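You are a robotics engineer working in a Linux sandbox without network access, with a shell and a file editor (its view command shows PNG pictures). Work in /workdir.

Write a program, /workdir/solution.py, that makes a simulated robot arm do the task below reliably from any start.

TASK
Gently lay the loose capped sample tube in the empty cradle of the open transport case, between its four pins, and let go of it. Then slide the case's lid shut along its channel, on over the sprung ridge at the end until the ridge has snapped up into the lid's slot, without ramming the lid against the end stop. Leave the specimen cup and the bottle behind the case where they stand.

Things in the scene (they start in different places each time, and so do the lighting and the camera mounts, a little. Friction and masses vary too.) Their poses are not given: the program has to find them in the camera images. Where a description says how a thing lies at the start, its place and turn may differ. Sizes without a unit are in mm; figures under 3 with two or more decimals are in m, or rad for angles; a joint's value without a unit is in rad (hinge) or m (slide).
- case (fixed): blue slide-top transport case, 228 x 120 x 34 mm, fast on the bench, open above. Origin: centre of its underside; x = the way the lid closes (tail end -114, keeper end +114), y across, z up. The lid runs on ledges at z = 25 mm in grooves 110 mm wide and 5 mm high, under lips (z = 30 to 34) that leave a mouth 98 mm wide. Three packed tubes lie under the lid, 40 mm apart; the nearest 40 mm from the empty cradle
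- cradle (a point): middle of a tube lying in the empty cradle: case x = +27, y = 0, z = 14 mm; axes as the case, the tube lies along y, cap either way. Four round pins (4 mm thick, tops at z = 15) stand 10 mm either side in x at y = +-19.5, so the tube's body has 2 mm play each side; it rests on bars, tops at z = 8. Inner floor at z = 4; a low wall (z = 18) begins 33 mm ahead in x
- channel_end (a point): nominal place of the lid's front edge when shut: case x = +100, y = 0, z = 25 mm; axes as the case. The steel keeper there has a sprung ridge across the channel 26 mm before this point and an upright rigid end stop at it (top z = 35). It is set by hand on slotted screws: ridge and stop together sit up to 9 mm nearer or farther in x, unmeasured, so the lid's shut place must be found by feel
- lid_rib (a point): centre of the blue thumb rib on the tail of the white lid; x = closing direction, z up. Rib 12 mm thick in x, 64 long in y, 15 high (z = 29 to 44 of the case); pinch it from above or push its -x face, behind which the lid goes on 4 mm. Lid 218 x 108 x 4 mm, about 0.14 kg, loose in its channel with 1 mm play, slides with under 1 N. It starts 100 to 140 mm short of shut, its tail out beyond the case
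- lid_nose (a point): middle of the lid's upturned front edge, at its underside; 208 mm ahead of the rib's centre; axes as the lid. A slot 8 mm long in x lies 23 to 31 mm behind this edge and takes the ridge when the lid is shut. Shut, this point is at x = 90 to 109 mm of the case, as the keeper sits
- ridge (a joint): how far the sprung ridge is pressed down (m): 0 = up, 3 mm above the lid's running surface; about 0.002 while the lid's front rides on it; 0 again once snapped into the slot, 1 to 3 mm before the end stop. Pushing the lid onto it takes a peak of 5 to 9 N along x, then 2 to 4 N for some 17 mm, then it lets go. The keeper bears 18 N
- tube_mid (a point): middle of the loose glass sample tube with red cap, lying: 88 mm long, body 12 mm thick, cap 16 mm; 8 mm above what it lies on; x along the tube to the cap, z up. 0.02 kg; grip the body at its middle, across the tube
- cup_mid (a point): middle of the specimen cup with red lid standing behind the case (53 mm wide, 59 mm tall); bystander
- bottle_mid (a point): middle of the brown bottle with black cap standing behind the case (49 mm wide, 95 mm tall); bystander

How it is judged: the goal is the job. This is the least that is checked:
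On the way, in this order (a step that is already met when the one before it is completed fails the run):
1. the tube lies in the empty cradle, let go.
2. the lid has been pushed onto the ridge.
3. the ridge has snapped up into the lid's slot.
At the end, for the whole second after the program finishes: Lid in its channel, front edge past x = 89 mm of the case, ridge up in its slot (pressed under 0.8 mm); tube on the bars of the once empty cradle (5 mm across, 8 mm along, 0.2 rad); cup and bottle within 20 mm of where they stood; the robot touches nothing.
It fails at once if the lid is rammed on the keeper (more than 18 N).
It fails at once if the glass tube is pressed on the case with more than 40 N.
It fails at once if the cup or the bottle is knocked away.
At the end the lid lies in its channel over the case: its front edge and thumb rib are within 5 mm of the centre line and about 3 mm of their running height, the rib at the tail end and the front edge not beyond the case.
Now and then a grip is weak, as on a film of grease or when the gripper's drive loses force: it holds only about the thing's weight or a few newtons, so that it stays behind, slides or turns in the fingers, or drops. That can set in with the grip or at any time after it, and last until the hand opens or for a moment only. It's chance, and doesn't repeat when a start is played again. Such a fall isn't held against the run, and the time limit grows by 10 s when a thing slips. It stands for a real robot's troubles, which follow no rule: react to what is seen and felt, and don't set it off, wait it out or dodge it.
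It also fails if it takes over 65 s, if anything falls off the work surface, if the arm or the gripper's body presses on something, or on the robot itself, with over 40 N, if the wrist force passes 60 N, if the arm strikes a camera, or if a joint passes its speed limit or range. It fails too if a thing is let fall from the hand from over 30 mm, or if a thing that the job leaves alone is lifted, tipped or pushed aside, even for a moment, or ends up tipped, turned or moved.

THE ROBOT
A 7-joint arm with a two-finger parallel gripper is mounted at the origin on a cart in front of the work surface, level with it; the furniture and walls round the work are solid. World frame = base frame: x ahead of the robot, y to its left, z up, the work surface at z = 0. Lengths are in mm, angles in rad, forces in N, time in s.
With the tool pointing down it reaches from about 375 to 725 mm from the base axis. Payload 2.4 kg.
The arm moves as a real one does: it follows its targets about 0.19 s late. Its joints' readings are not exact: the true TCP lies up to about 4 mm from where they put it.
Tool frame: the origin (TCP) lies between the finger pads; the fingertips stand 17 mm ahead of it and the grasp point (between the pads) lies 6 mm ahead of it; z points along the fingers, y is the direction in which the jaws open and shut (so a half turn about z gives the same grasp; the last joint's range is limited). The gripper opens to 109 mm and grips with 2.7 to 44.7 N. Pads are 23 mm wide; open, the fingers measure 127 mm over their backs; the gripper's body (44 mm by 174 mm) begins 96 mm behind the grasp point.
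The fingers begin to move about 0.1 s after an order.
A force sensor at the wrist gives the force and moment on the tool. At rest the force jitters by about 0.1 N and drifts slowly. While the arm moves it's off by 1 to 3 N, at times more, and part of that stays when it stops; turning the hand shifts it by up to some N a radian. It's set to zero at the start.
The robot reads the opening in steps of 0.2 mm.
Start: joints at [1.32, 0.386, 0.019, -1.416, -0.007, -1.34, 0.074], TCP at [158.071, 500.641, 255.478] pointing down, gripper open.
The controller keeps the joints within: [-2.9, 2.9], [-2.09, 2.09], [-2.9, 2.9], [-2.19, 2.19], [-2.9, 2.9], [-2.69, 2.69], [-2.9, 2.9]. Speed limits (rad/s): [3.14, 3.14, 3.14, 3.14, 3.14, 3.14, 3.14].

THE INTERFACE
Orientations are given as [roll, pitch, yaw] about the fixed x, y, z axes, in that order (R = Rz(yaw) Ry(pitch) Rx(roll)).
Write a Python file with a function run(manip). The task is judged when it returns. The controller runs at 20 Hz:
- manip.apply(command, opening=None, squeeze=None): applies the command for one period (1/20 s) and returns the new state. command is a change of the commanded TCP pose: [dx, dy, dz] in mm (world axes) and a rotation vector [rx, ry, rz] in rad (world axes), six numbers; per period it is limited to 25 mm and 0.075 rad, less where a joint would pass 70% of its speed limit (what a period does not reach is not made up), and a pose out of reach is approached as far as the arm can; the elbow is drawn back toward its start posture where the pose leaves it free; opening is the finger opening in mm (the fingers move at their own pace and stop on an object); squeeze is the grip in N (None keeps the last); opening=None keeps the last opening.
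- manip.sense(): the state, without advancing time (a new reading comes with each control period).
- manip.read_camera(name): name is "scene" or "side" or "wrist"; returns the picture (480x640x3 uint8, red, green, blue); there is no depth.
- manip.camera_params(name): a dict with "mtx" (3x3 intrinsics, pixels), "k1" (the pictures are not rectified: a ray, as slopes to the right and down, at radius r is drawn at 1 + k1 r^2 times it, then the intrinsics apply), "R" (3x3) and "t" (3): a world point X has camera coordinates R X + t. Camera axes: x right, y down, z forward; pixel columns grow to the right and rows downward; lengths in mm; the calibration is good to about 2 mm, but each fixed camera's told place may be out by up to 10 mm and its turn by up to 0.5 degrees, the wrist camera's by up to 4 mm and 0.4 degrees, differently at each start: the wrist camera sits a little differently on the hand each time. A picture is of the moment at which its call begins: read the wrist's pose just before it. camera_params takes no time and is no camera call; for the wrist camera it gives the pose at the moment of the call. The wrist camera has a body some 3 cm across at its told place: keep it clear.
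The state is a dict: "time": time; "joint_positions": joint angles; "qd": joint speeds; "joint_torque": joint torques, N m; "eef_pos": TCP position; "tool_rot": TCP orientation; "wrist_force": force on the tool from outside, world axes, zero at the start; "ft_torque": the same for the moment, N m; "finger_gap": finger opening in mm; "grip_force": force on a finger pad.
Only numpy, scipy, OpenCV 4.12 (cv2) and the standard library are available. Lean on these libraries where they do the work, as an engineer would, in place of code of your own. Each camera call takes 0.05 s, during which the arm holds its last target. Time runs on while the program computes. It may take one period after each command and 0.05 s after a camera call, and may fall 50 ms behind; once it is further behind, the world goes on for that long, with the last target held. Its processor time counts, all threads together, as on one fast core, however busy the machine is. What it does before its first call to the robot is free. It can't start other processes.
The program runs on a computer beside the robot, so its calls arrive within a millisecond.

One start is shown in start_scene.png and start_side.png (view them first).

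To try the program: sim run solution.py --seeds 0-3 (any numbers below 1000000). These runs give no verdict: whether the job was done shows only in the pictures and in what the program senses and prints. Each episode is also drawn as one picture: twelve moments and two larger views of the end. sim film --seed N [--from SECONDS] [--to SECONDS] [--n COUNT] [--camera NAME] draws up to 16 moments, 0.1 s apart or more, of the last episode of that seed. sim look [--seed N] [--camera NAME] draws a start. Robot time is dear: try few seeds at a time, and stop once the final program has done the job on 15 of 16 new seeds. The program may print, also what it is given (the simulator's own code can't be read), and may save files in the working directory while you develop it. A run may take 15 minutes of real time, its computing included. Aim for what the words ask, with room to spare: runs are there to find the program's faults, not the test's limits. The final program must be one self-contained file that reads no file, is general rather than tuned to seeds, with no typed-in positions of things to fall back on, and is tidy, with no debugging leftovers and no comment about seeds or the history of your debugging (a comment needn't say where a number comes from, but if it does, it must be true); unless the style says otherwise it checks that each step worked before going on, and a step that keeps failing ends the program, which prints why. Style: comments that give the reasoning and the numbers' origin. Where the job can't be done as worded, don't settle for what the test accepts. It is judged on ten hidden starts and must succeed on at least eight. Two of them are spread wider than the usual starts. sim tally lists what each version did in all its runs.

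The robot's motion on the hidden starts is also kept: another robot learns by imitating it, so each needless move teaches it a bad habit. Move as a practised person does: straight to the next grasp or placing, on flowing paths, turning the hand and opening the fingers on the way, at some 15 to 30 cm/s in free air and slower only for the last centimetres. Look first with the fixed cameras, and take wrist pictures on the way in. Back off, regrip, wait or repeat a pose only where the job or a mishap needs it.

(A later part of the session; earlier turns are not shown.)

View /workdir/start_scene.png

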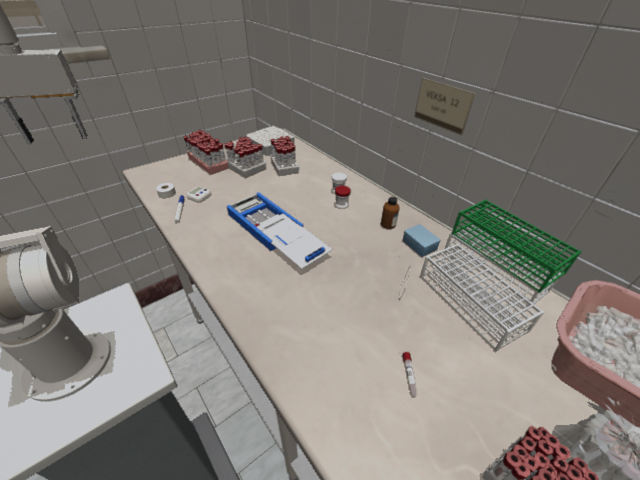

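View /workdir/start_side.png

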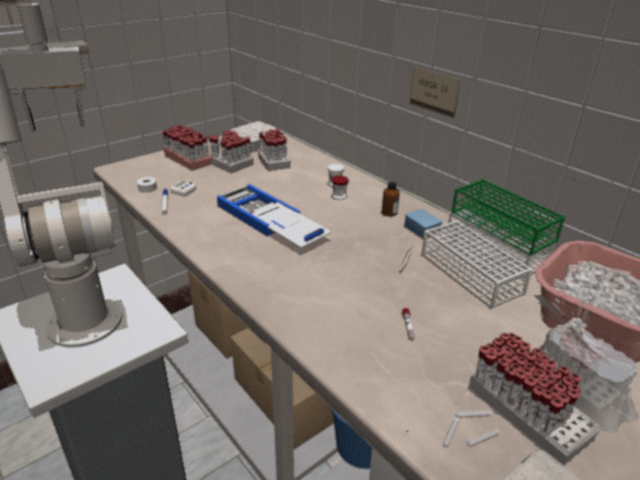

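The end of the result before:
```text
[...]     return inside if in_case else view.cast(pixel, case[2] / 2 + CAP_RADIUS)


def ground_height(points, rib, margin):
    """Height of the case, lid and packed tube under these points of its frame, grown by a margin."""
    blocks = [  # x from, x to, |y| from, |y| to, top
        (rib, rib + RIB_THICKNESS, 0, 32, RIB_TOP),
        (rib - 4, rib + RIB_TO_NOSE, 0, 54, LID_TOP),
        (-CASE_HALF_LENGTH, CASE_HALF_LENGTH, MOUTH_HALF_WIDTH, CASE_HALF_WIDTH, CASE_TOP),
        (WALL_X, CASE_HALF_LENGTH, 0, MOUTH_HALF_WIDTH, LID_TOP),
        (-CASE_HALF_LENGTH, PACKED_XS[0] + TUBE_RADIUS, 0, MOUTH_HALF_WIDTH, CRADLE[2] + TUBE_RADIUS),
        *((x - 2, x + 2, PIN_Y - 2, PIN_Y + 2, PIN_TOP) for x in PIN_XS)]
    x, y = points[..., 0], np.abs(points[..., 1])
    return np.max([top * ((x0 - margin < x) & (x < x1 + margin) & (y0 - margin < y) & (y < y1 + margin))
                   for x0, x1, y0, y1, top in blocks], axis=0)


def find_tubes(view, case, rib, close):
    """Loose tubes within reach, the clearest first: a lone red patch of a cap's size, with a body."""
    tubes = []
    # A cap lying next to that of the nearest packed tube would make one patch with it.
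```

```bash
cd /workdir && grep -c 'DEV' solution.py; wc -l solution.py; time sim run solution.py --seeds 100-107
```

```text
0
1107 solution.py
seed 100: ran (18.8 s)
  peaks (forces smoothed over 0.04 s; joint_speed as a share of its limit): {'wrist_N': 8.03, 'joint_speed': 0.28}
  printed:
    Done: the tube is in the cradle and the lid is shut.
seed 101: ran (19.3 s)
  peaks (forces smoothed over 0.04 s; joint_speed as a share of its limit): {'wrist_N': 8.28, 'joint_speed': 0.18}
  printed:
    Done: the tube is in the cradle and the lid is shut.
seed 102: ran (19.7 s)
  peaks (forces smoothed over 0.04 s; joint_speed as a share of its limit): {'wrist_N': 7.45, 'joint_speed': 0.19}
  printed:
    Done: the tube is in the cradle and the lid is shut.
seed 103: ran (18.5 s)
  peaks (forces smoothed over 0.04 s; joint_speed as a share of its limit): {'wrist_N': 8.12, 'joint_speed': 0.25}
  printed:
    Done: the tube is in the cradle and the lid is shut.
seed 104: ran (19.45 s)
  peaks (forces smoothed over 0.04 s; joint_speed as a share of its limit): {'wrist_N': 8.48, 'joint_speed': 0.14}
  printed:
    Done: the tube is in the cradle and the lid is shut.
seed 105: ran (22.8 s)
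  peaks (forces smoothed over 0.04 s; joint_speed as a share of its limit): {'wrist_N': 8.06, 'joint_speed': 0.21}
  printed:
    8.0 s: the tube slipped out of the hand
    Done: the tube is in the cradle and the lid is shut.
seed 106: ran (19.75 s)
  peaks (forces smoothed over 0.04 s; joint_speed as a share of its limit): {'wrist_N': 7.62, 'joint_speed': 0.14}
  printed:
    Done: the tube is in the cradle and the lid is shut.
seed 107: ran (19.85 s)
  peaks (forces smoothed over 0.04 s; joint_speed as a share of its limit): {'wrist_N': 7.65, 'joint_speed': 0.29}
  printed:
    Done: the tube is in the cradle and the lid is shut.
seed 100 drawn, picture: /workdir/pics/film_125_100.png
seed 101 drawn, picture: /workdir/pics/film_125_101.png
seed 102 drawn, picture: /workdir/pics/film_125_102.png
seed 103 drawn, picture: /workdir/pics/film_125_103.png
seed 104 drawn, picture: /workdir/pics/film_125_104.png
seed 105 drawn, picture: /workdir/pics/film_125_105.png
seed 106 drawn, picture: /workdir/pics/film_125_106.png
seed 107 drawn, picture: /workdir/pics/film_125_107.png
8 run

real	2m16.736s
user	0m0.053s
sys	0m0.009s
```

```bash
cd /workdir && sim run solution.py --seeds 108-115
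```

View /workdir/pics/film_125_105.png

```text
seed 108: ran (18.45 s)
  peaks (forces smoothed over 0.04 s; joint_speed as a share of its limit): {'wrist_N': 9.41, 'joint_speed': 0.31}
  printed:
    Done: the tube is in the cradle and the lid is shut.
seed 109: ran (20.45 s)
  peaks (forces smoothed over 0.04 s; joint_speed as a share of its limit): {'wrist_N': 8.59, 'joint_speed': 0.14}
  printed:
    Done: the tube is in the cradle and the lid is shut.
seed 110: ran (21.32 s, 0.07 s of it while the program computed)
  peaks (forces smoothed over 0.04 s; joint_speed as a share of its limit): {'wrist_N': 8.65, 'joint_speed': 0.16}
  printed:
    Done: the tube is in the cradle and the lid is shut.
seed 111: ran (19.2 s)
  peaks (forces smoothed over 0.04 s; joint_speed as a share of its limit): {'wrist_N': 7.64, 'joint_speed': 0.19}
  printed:
    Done: the tube is in the cradle and the lid is shut.
seed 112: ran (20.0 s)
  peaks (forces smoothed over 0.04 s; joint_speed as a share of its limit): {'wrist_N': 8.2, 'joint_speed': 0.2}
  printed:
    Done: the tube is in the cradle and the lid is shut.
seed 113: ran (19.7 s)
  peaks (forces smoothed over 0.04 s; joint_speed as a share of its limit): {'wrist_N': 8.57, 'joint_speed': 0.27}
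  printed:
    Done: the tube is in the cradle and the lid is shut.
seed 114: ran (18.45 s)
  peaks (forces smoothed over 0.04 s; joint_speed as a share of its limit): {'wrist_N': 8.29, 'joint_speed': 0.16}
  printed:
    Done: the tube is in the cradle and the lid is shut.
seed 115: ran (19.45 s)
  peaks (forces smoothed over 0.04 s; joint_speed as a share of its limit): {'wrist_N': 7.55, 'joint_speed': 0.25}
  printed:
    Done: the tube is in the cradle and the lid is shut.
seed 108 drawn, picture: /workdir/pics/film_133_108.png
seed 109 drawn, picture: /workdir/pics/film_133_109.png
seed 110 drawn, picture: /workdir/pics/film_133_110.png
seed 111 drawn, picture: /workdir/pics/film_133_111.png
seed 112 drawn, picture: /workdir/pics/film_133_112.png
seed 113 drawn, picture: /workdir/pics/film_133_113.png
seed 114 drawn, picture: /workdir/pics/film_133_114.png
seed 115 drawn, picture: /workdir/pics/film_133_115.png
8 run
```

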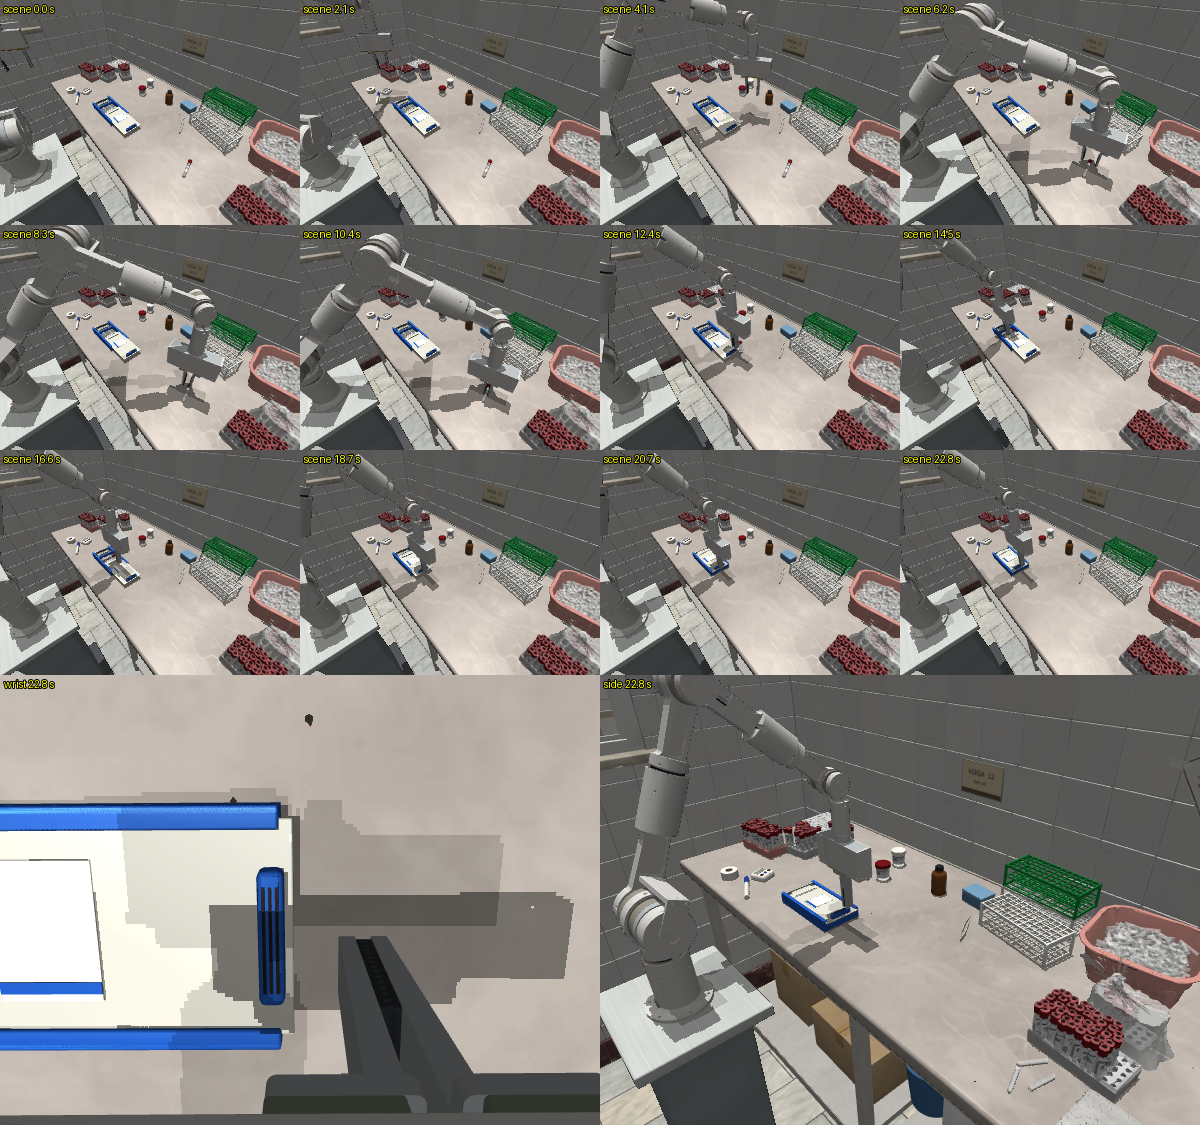

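```bash
cd /workdir && python3 - <<'E'
import cv2,glob,numpy as np
ims=[]
for s in range(100,116):
    f=sorted(glob.glob(f'pics/film_*_{s}.png'))[-1]
    im=cv2.imread(f)[675:,:600]
    im=cv2.resize(im,(400,300),interpolation=cv2.INTER_AREA)
    cv2.putText(im,str(s),(330,25),0,0.8,(0,0,255),2)
    ims.append(im)
cv2.imwrite('m.png',np.vstack([np.hstack(ims[i:i+4]) for i in range(0,16,4)]))
E
sim film --seed 100 --from 9 --to 13 --n 16 --camera wrist; sim tally | tail -30
```

View /workdir/m.png

```text
picture: /workdir/pics/part_2_100.png
versions 1-6: 74 runs
version 7, dev.py: 1 runs, on seeds 5; peak wrist force 8 N, highest fall 0 mm, largest shift of a thing to be left alone 0 mm
version 8, dev.py: 8 runs, on seeds 6-13; peak wrist force 9 N, highest fall 0 mm, largest shift of a thing to be left alone 0 mm
version 9, dev.py: 6 runs, on seeds 14-19; peak wrist force 60 N, highest fall 35 mm, largest shift of a thing to be left alone 0 mm
version 10, dev.py: 1 runs, on seeds 15; peak wrist force 1 N, highest fall 0 mm, largest shift of a thing to be left alone 0 mm
version 11, dev.py: 2 runs, on seeds 15,32; peak wrist force 8 N, highest fall 0 mm, largest shift of a thing to be left alone 0 mm
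version 12, dev.py: 2 runs, on seeds 32,47; peak wrist force 8 N, highest fall 0 mm, largest shift of a thing to be left alone 0 mm
version 13, dev.py: 6 runs, on seeds 15-20; peak wrist force 18 N, highest fall 34 mm, largest shift of a thing to be left alone 5 mm
version 14, dev.py: 3 runs, on seeds 15,18-19; peak wrist force 26 N, highest fall 34 mm, largest shift of a thing to be left alone 3 mm
version 15, dev.py: 12 runs, on seeds 60-71; peak wrist force 8 N, highest fall 0 mm, largest shift of a thing to be left alone 0 mm
version 16, dev.py: 1 runs, on seeds 65; peak wrist force 7 N, highest fall 0 mm, largest shift of a thing to be left alone 0 mm
version 17, dev.py: 1 runs, on seeds 2; peak wrist force 8 N, highest fall 0 mm, largest shift of a thing to be left alone 0 mm
version 18, solution.py as it stands: 16 runs, on seeds 100-115; peak wrist force 9 N, highest fall 0 mm, largest shift of a thing to be left alone 0 mm
```

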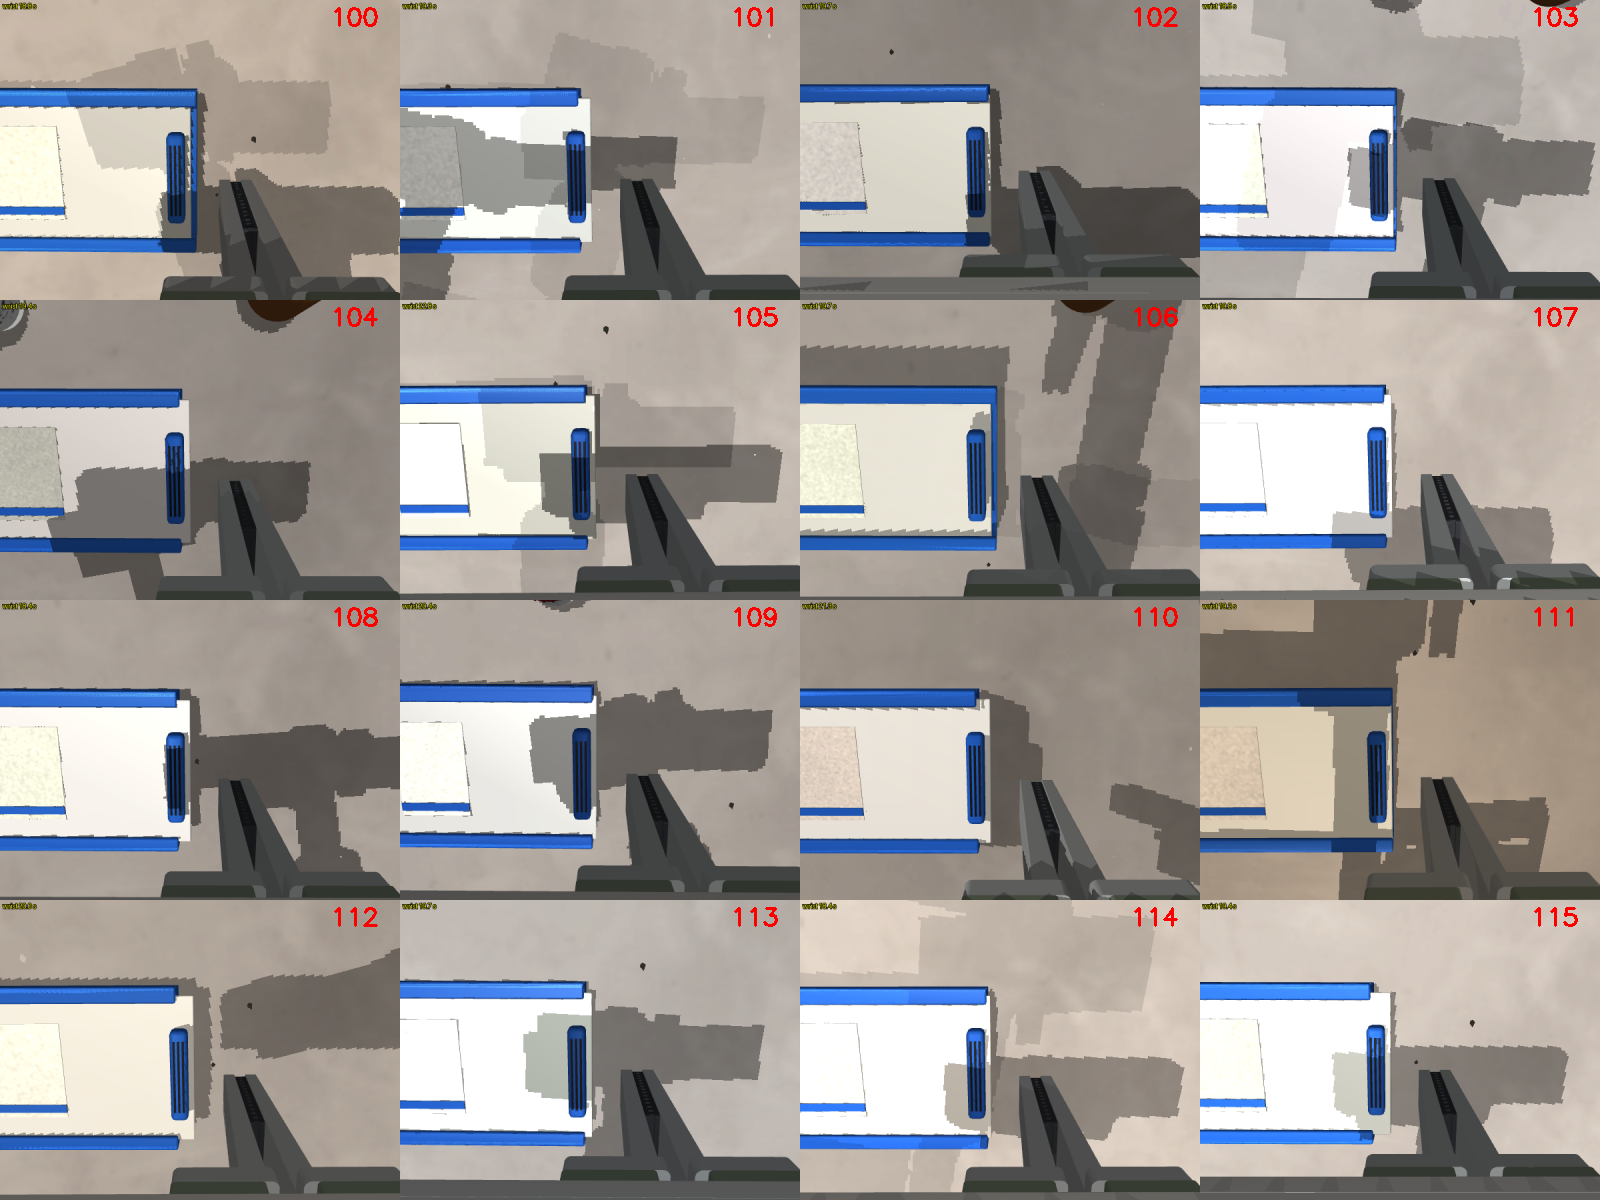

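```bash
cd /workdir && python3 - <<'E'
import subprocess,cv2,numpy as np
T={100:18.8,101:19.3,102:19.7,103:18.5,104:19.45,105:22.8,106:19.75,107:19.85,108:18.45,109:20.45,110:21.32,111:19.2,112:20.0,113:19.7,114:18.45,115:19.45}
for s,t in T.items():
    o=subprocess.run(f'sim film --seed {s} --from {t-9.2:.1f} --to {t-7.4:.1f} --n 4 --camera wrist',shell=True,capture_output=True,text=True).stdout
    f=o.split()[-1]; print(s,f,cv2.imread(f).shape)
E
```

View /workdir/pics/part_2_100.png

```text
100 /workdir/pics/part_3_100.png (900, 1200, 3)
101 /workdir/pics/part_4_101.png (900, 1200, 3)
102 /workdir/pics/part_5_102.png (900, 1200, 3)
103 /workdir/pics/part_6_103.png (900, 1200, 3)
104 /workdir/pics/part_7_104.png (900, 1200, 3)
105 /workdir/pics/part_8_105.png (900, 1200, 3)
106 /workdir/pics/part_9_106.png (900, 1200, 3)
107 /workdir/pics/part_10_107.png (900, 1200, 3)
108 /workdir/pics/part_11_108.png (900, 1200, 3)
109 /workdir/pics/part_12_109.png (900, 1200, 3)
110 /workdir/pics/part_13_110.png (900, 1200, 3)
111 /workdir/pics/part_14_111.png (900, 1200, 3)
112 /workdir/pics/part_15_112.png (900, 1200, 3)
113 /workdir/pics/part_16_113.png (900, 1200, 3)
114 /workdir/pics/part_17_114.png (900, 1200, 3)
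115 /workdir/pics/part_18_115.png (900, 1200, 3)
```

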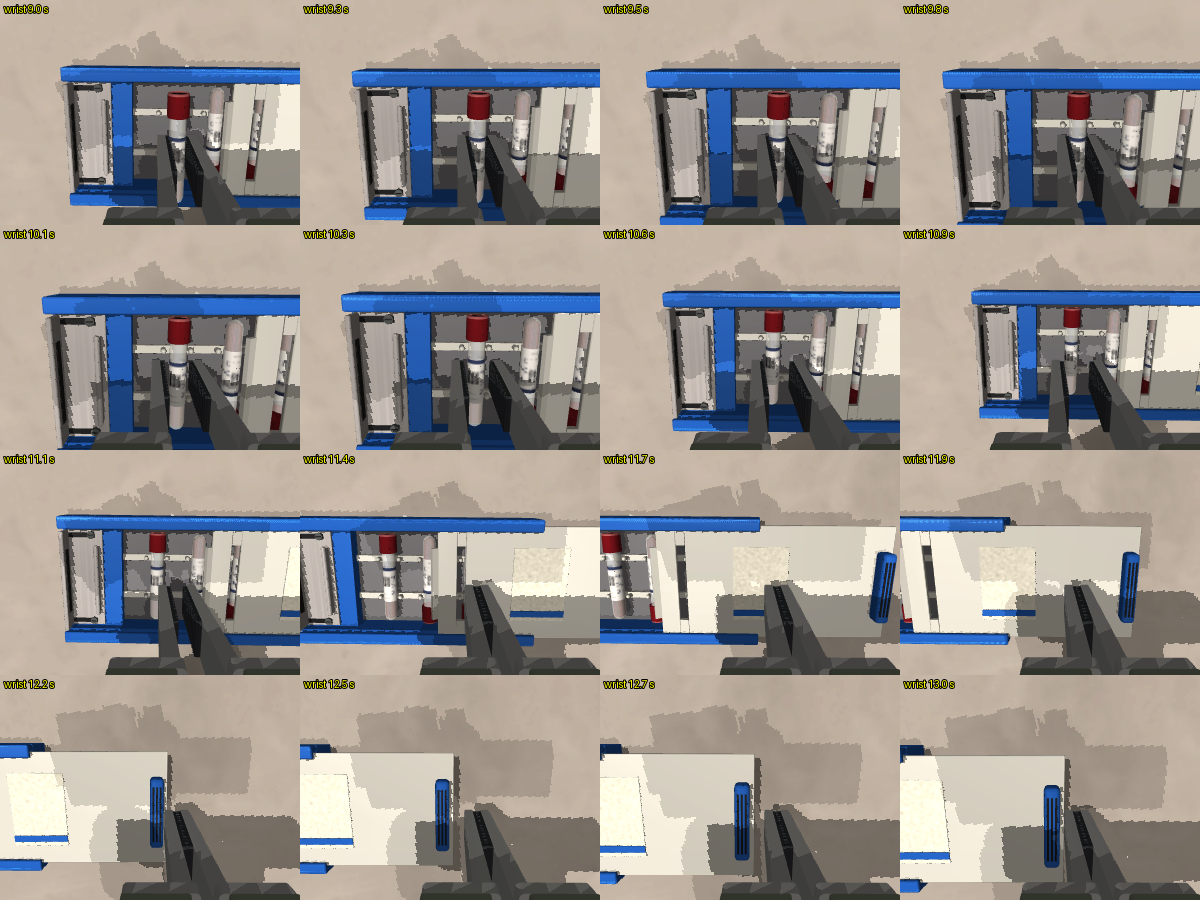

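```bash
cd /workdir && python3 - <<'E'
import cv2,numpy as np
ims=[]
for k,s in enumerate(range(100,116)):
    im=cv2.imread(f'pics/part_{k+3}_{s}.png')[450:,600:]
    im=cv2.resize(im,(400,300),interpolation=cv2.INTER_AREA)
    cv2.putText(im,str(s),(330,25),0,0.8,(0,0,255),2)
    ims.append(im)
cv2.imwrite('m.png',np.vstack([np.hstack(ims[i:i+4]) for i in range(0,16,4)]))
E
grep -n -i -E 'seed|debug|open\(|pickle|imwrite|imread|TODO' solution.py; grep -n '^import\|^from' solution.py; grep -n 'print(' solution.py
```

View /workdir/m.png

```text
7:from collections import deque, namedtuple
9:import cv2
10:import numpy as np
11:from scipy import ndimage
12:from scipy.optimize import approx_fprime, least_squares
13:from scipy.spatial.transform import Rotation
659:        print(f"{self.arm.state['time']:.1f} s: {mishap}")
1105:        print("Done: the tube is in the cradle and the lid is shut.")
1107:        print("Gave up:", failure)
```

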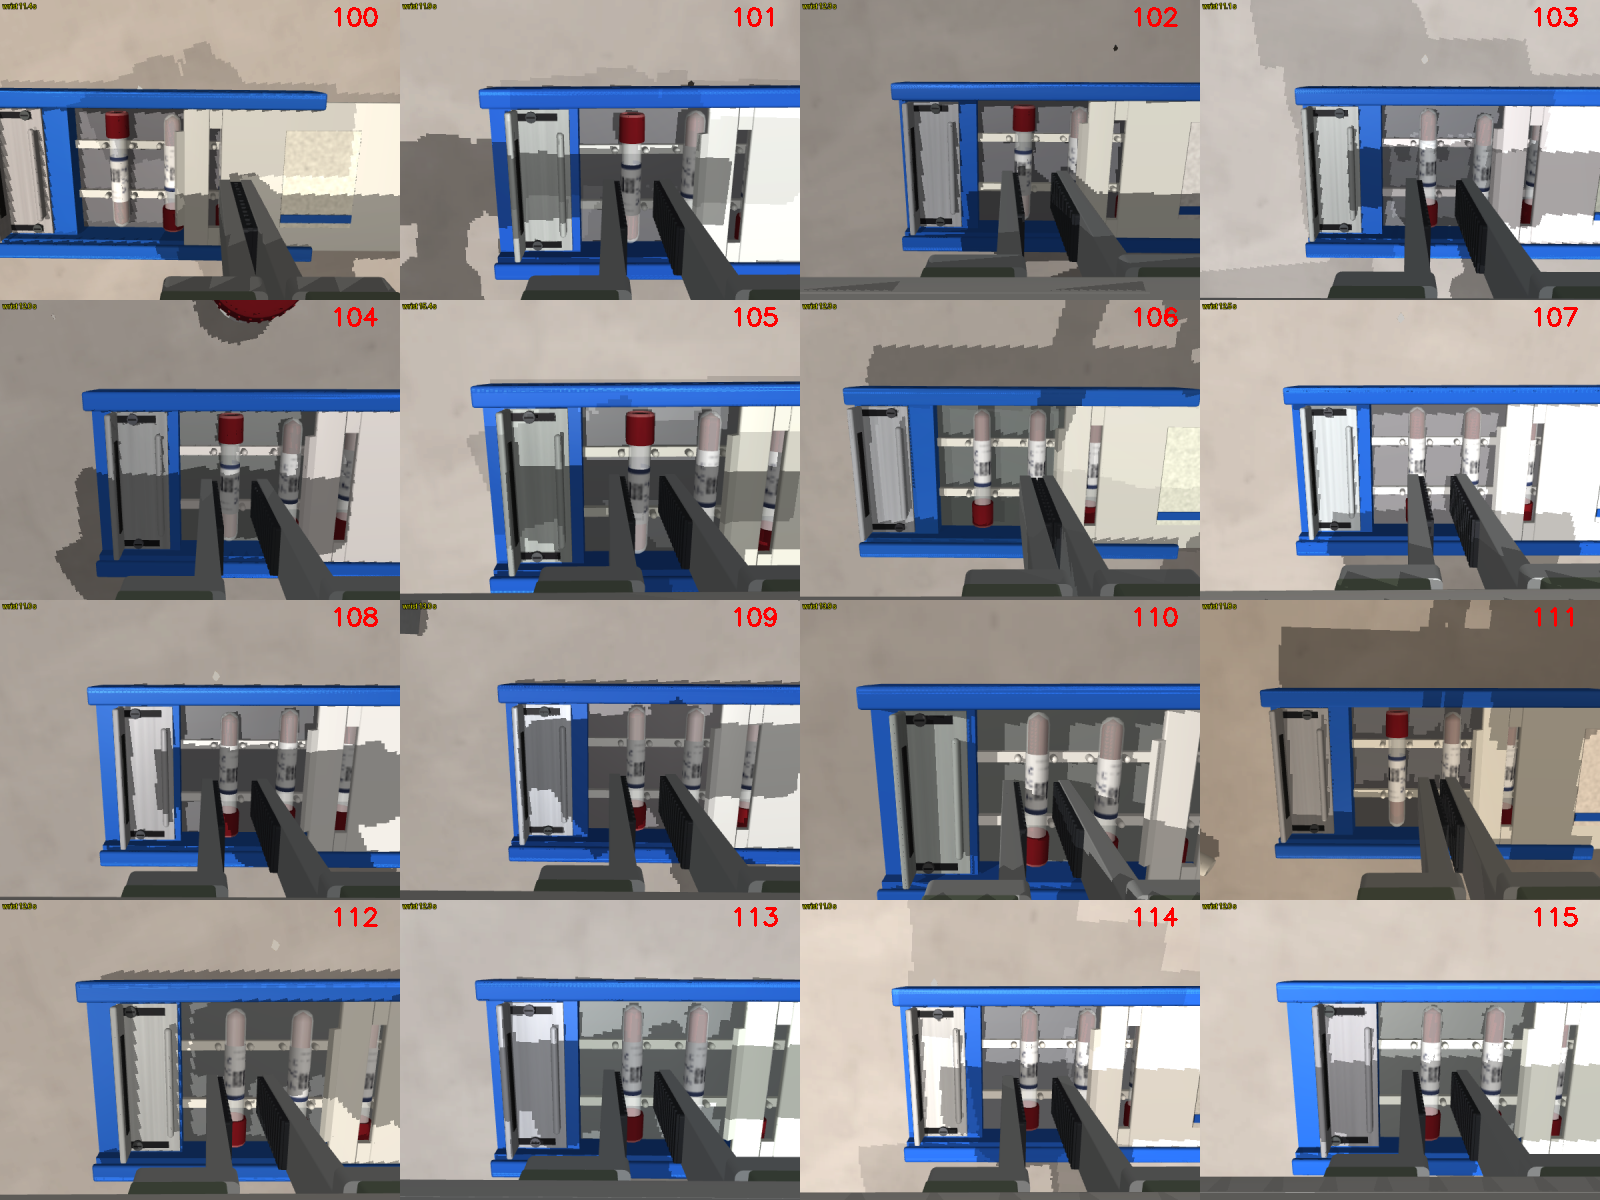

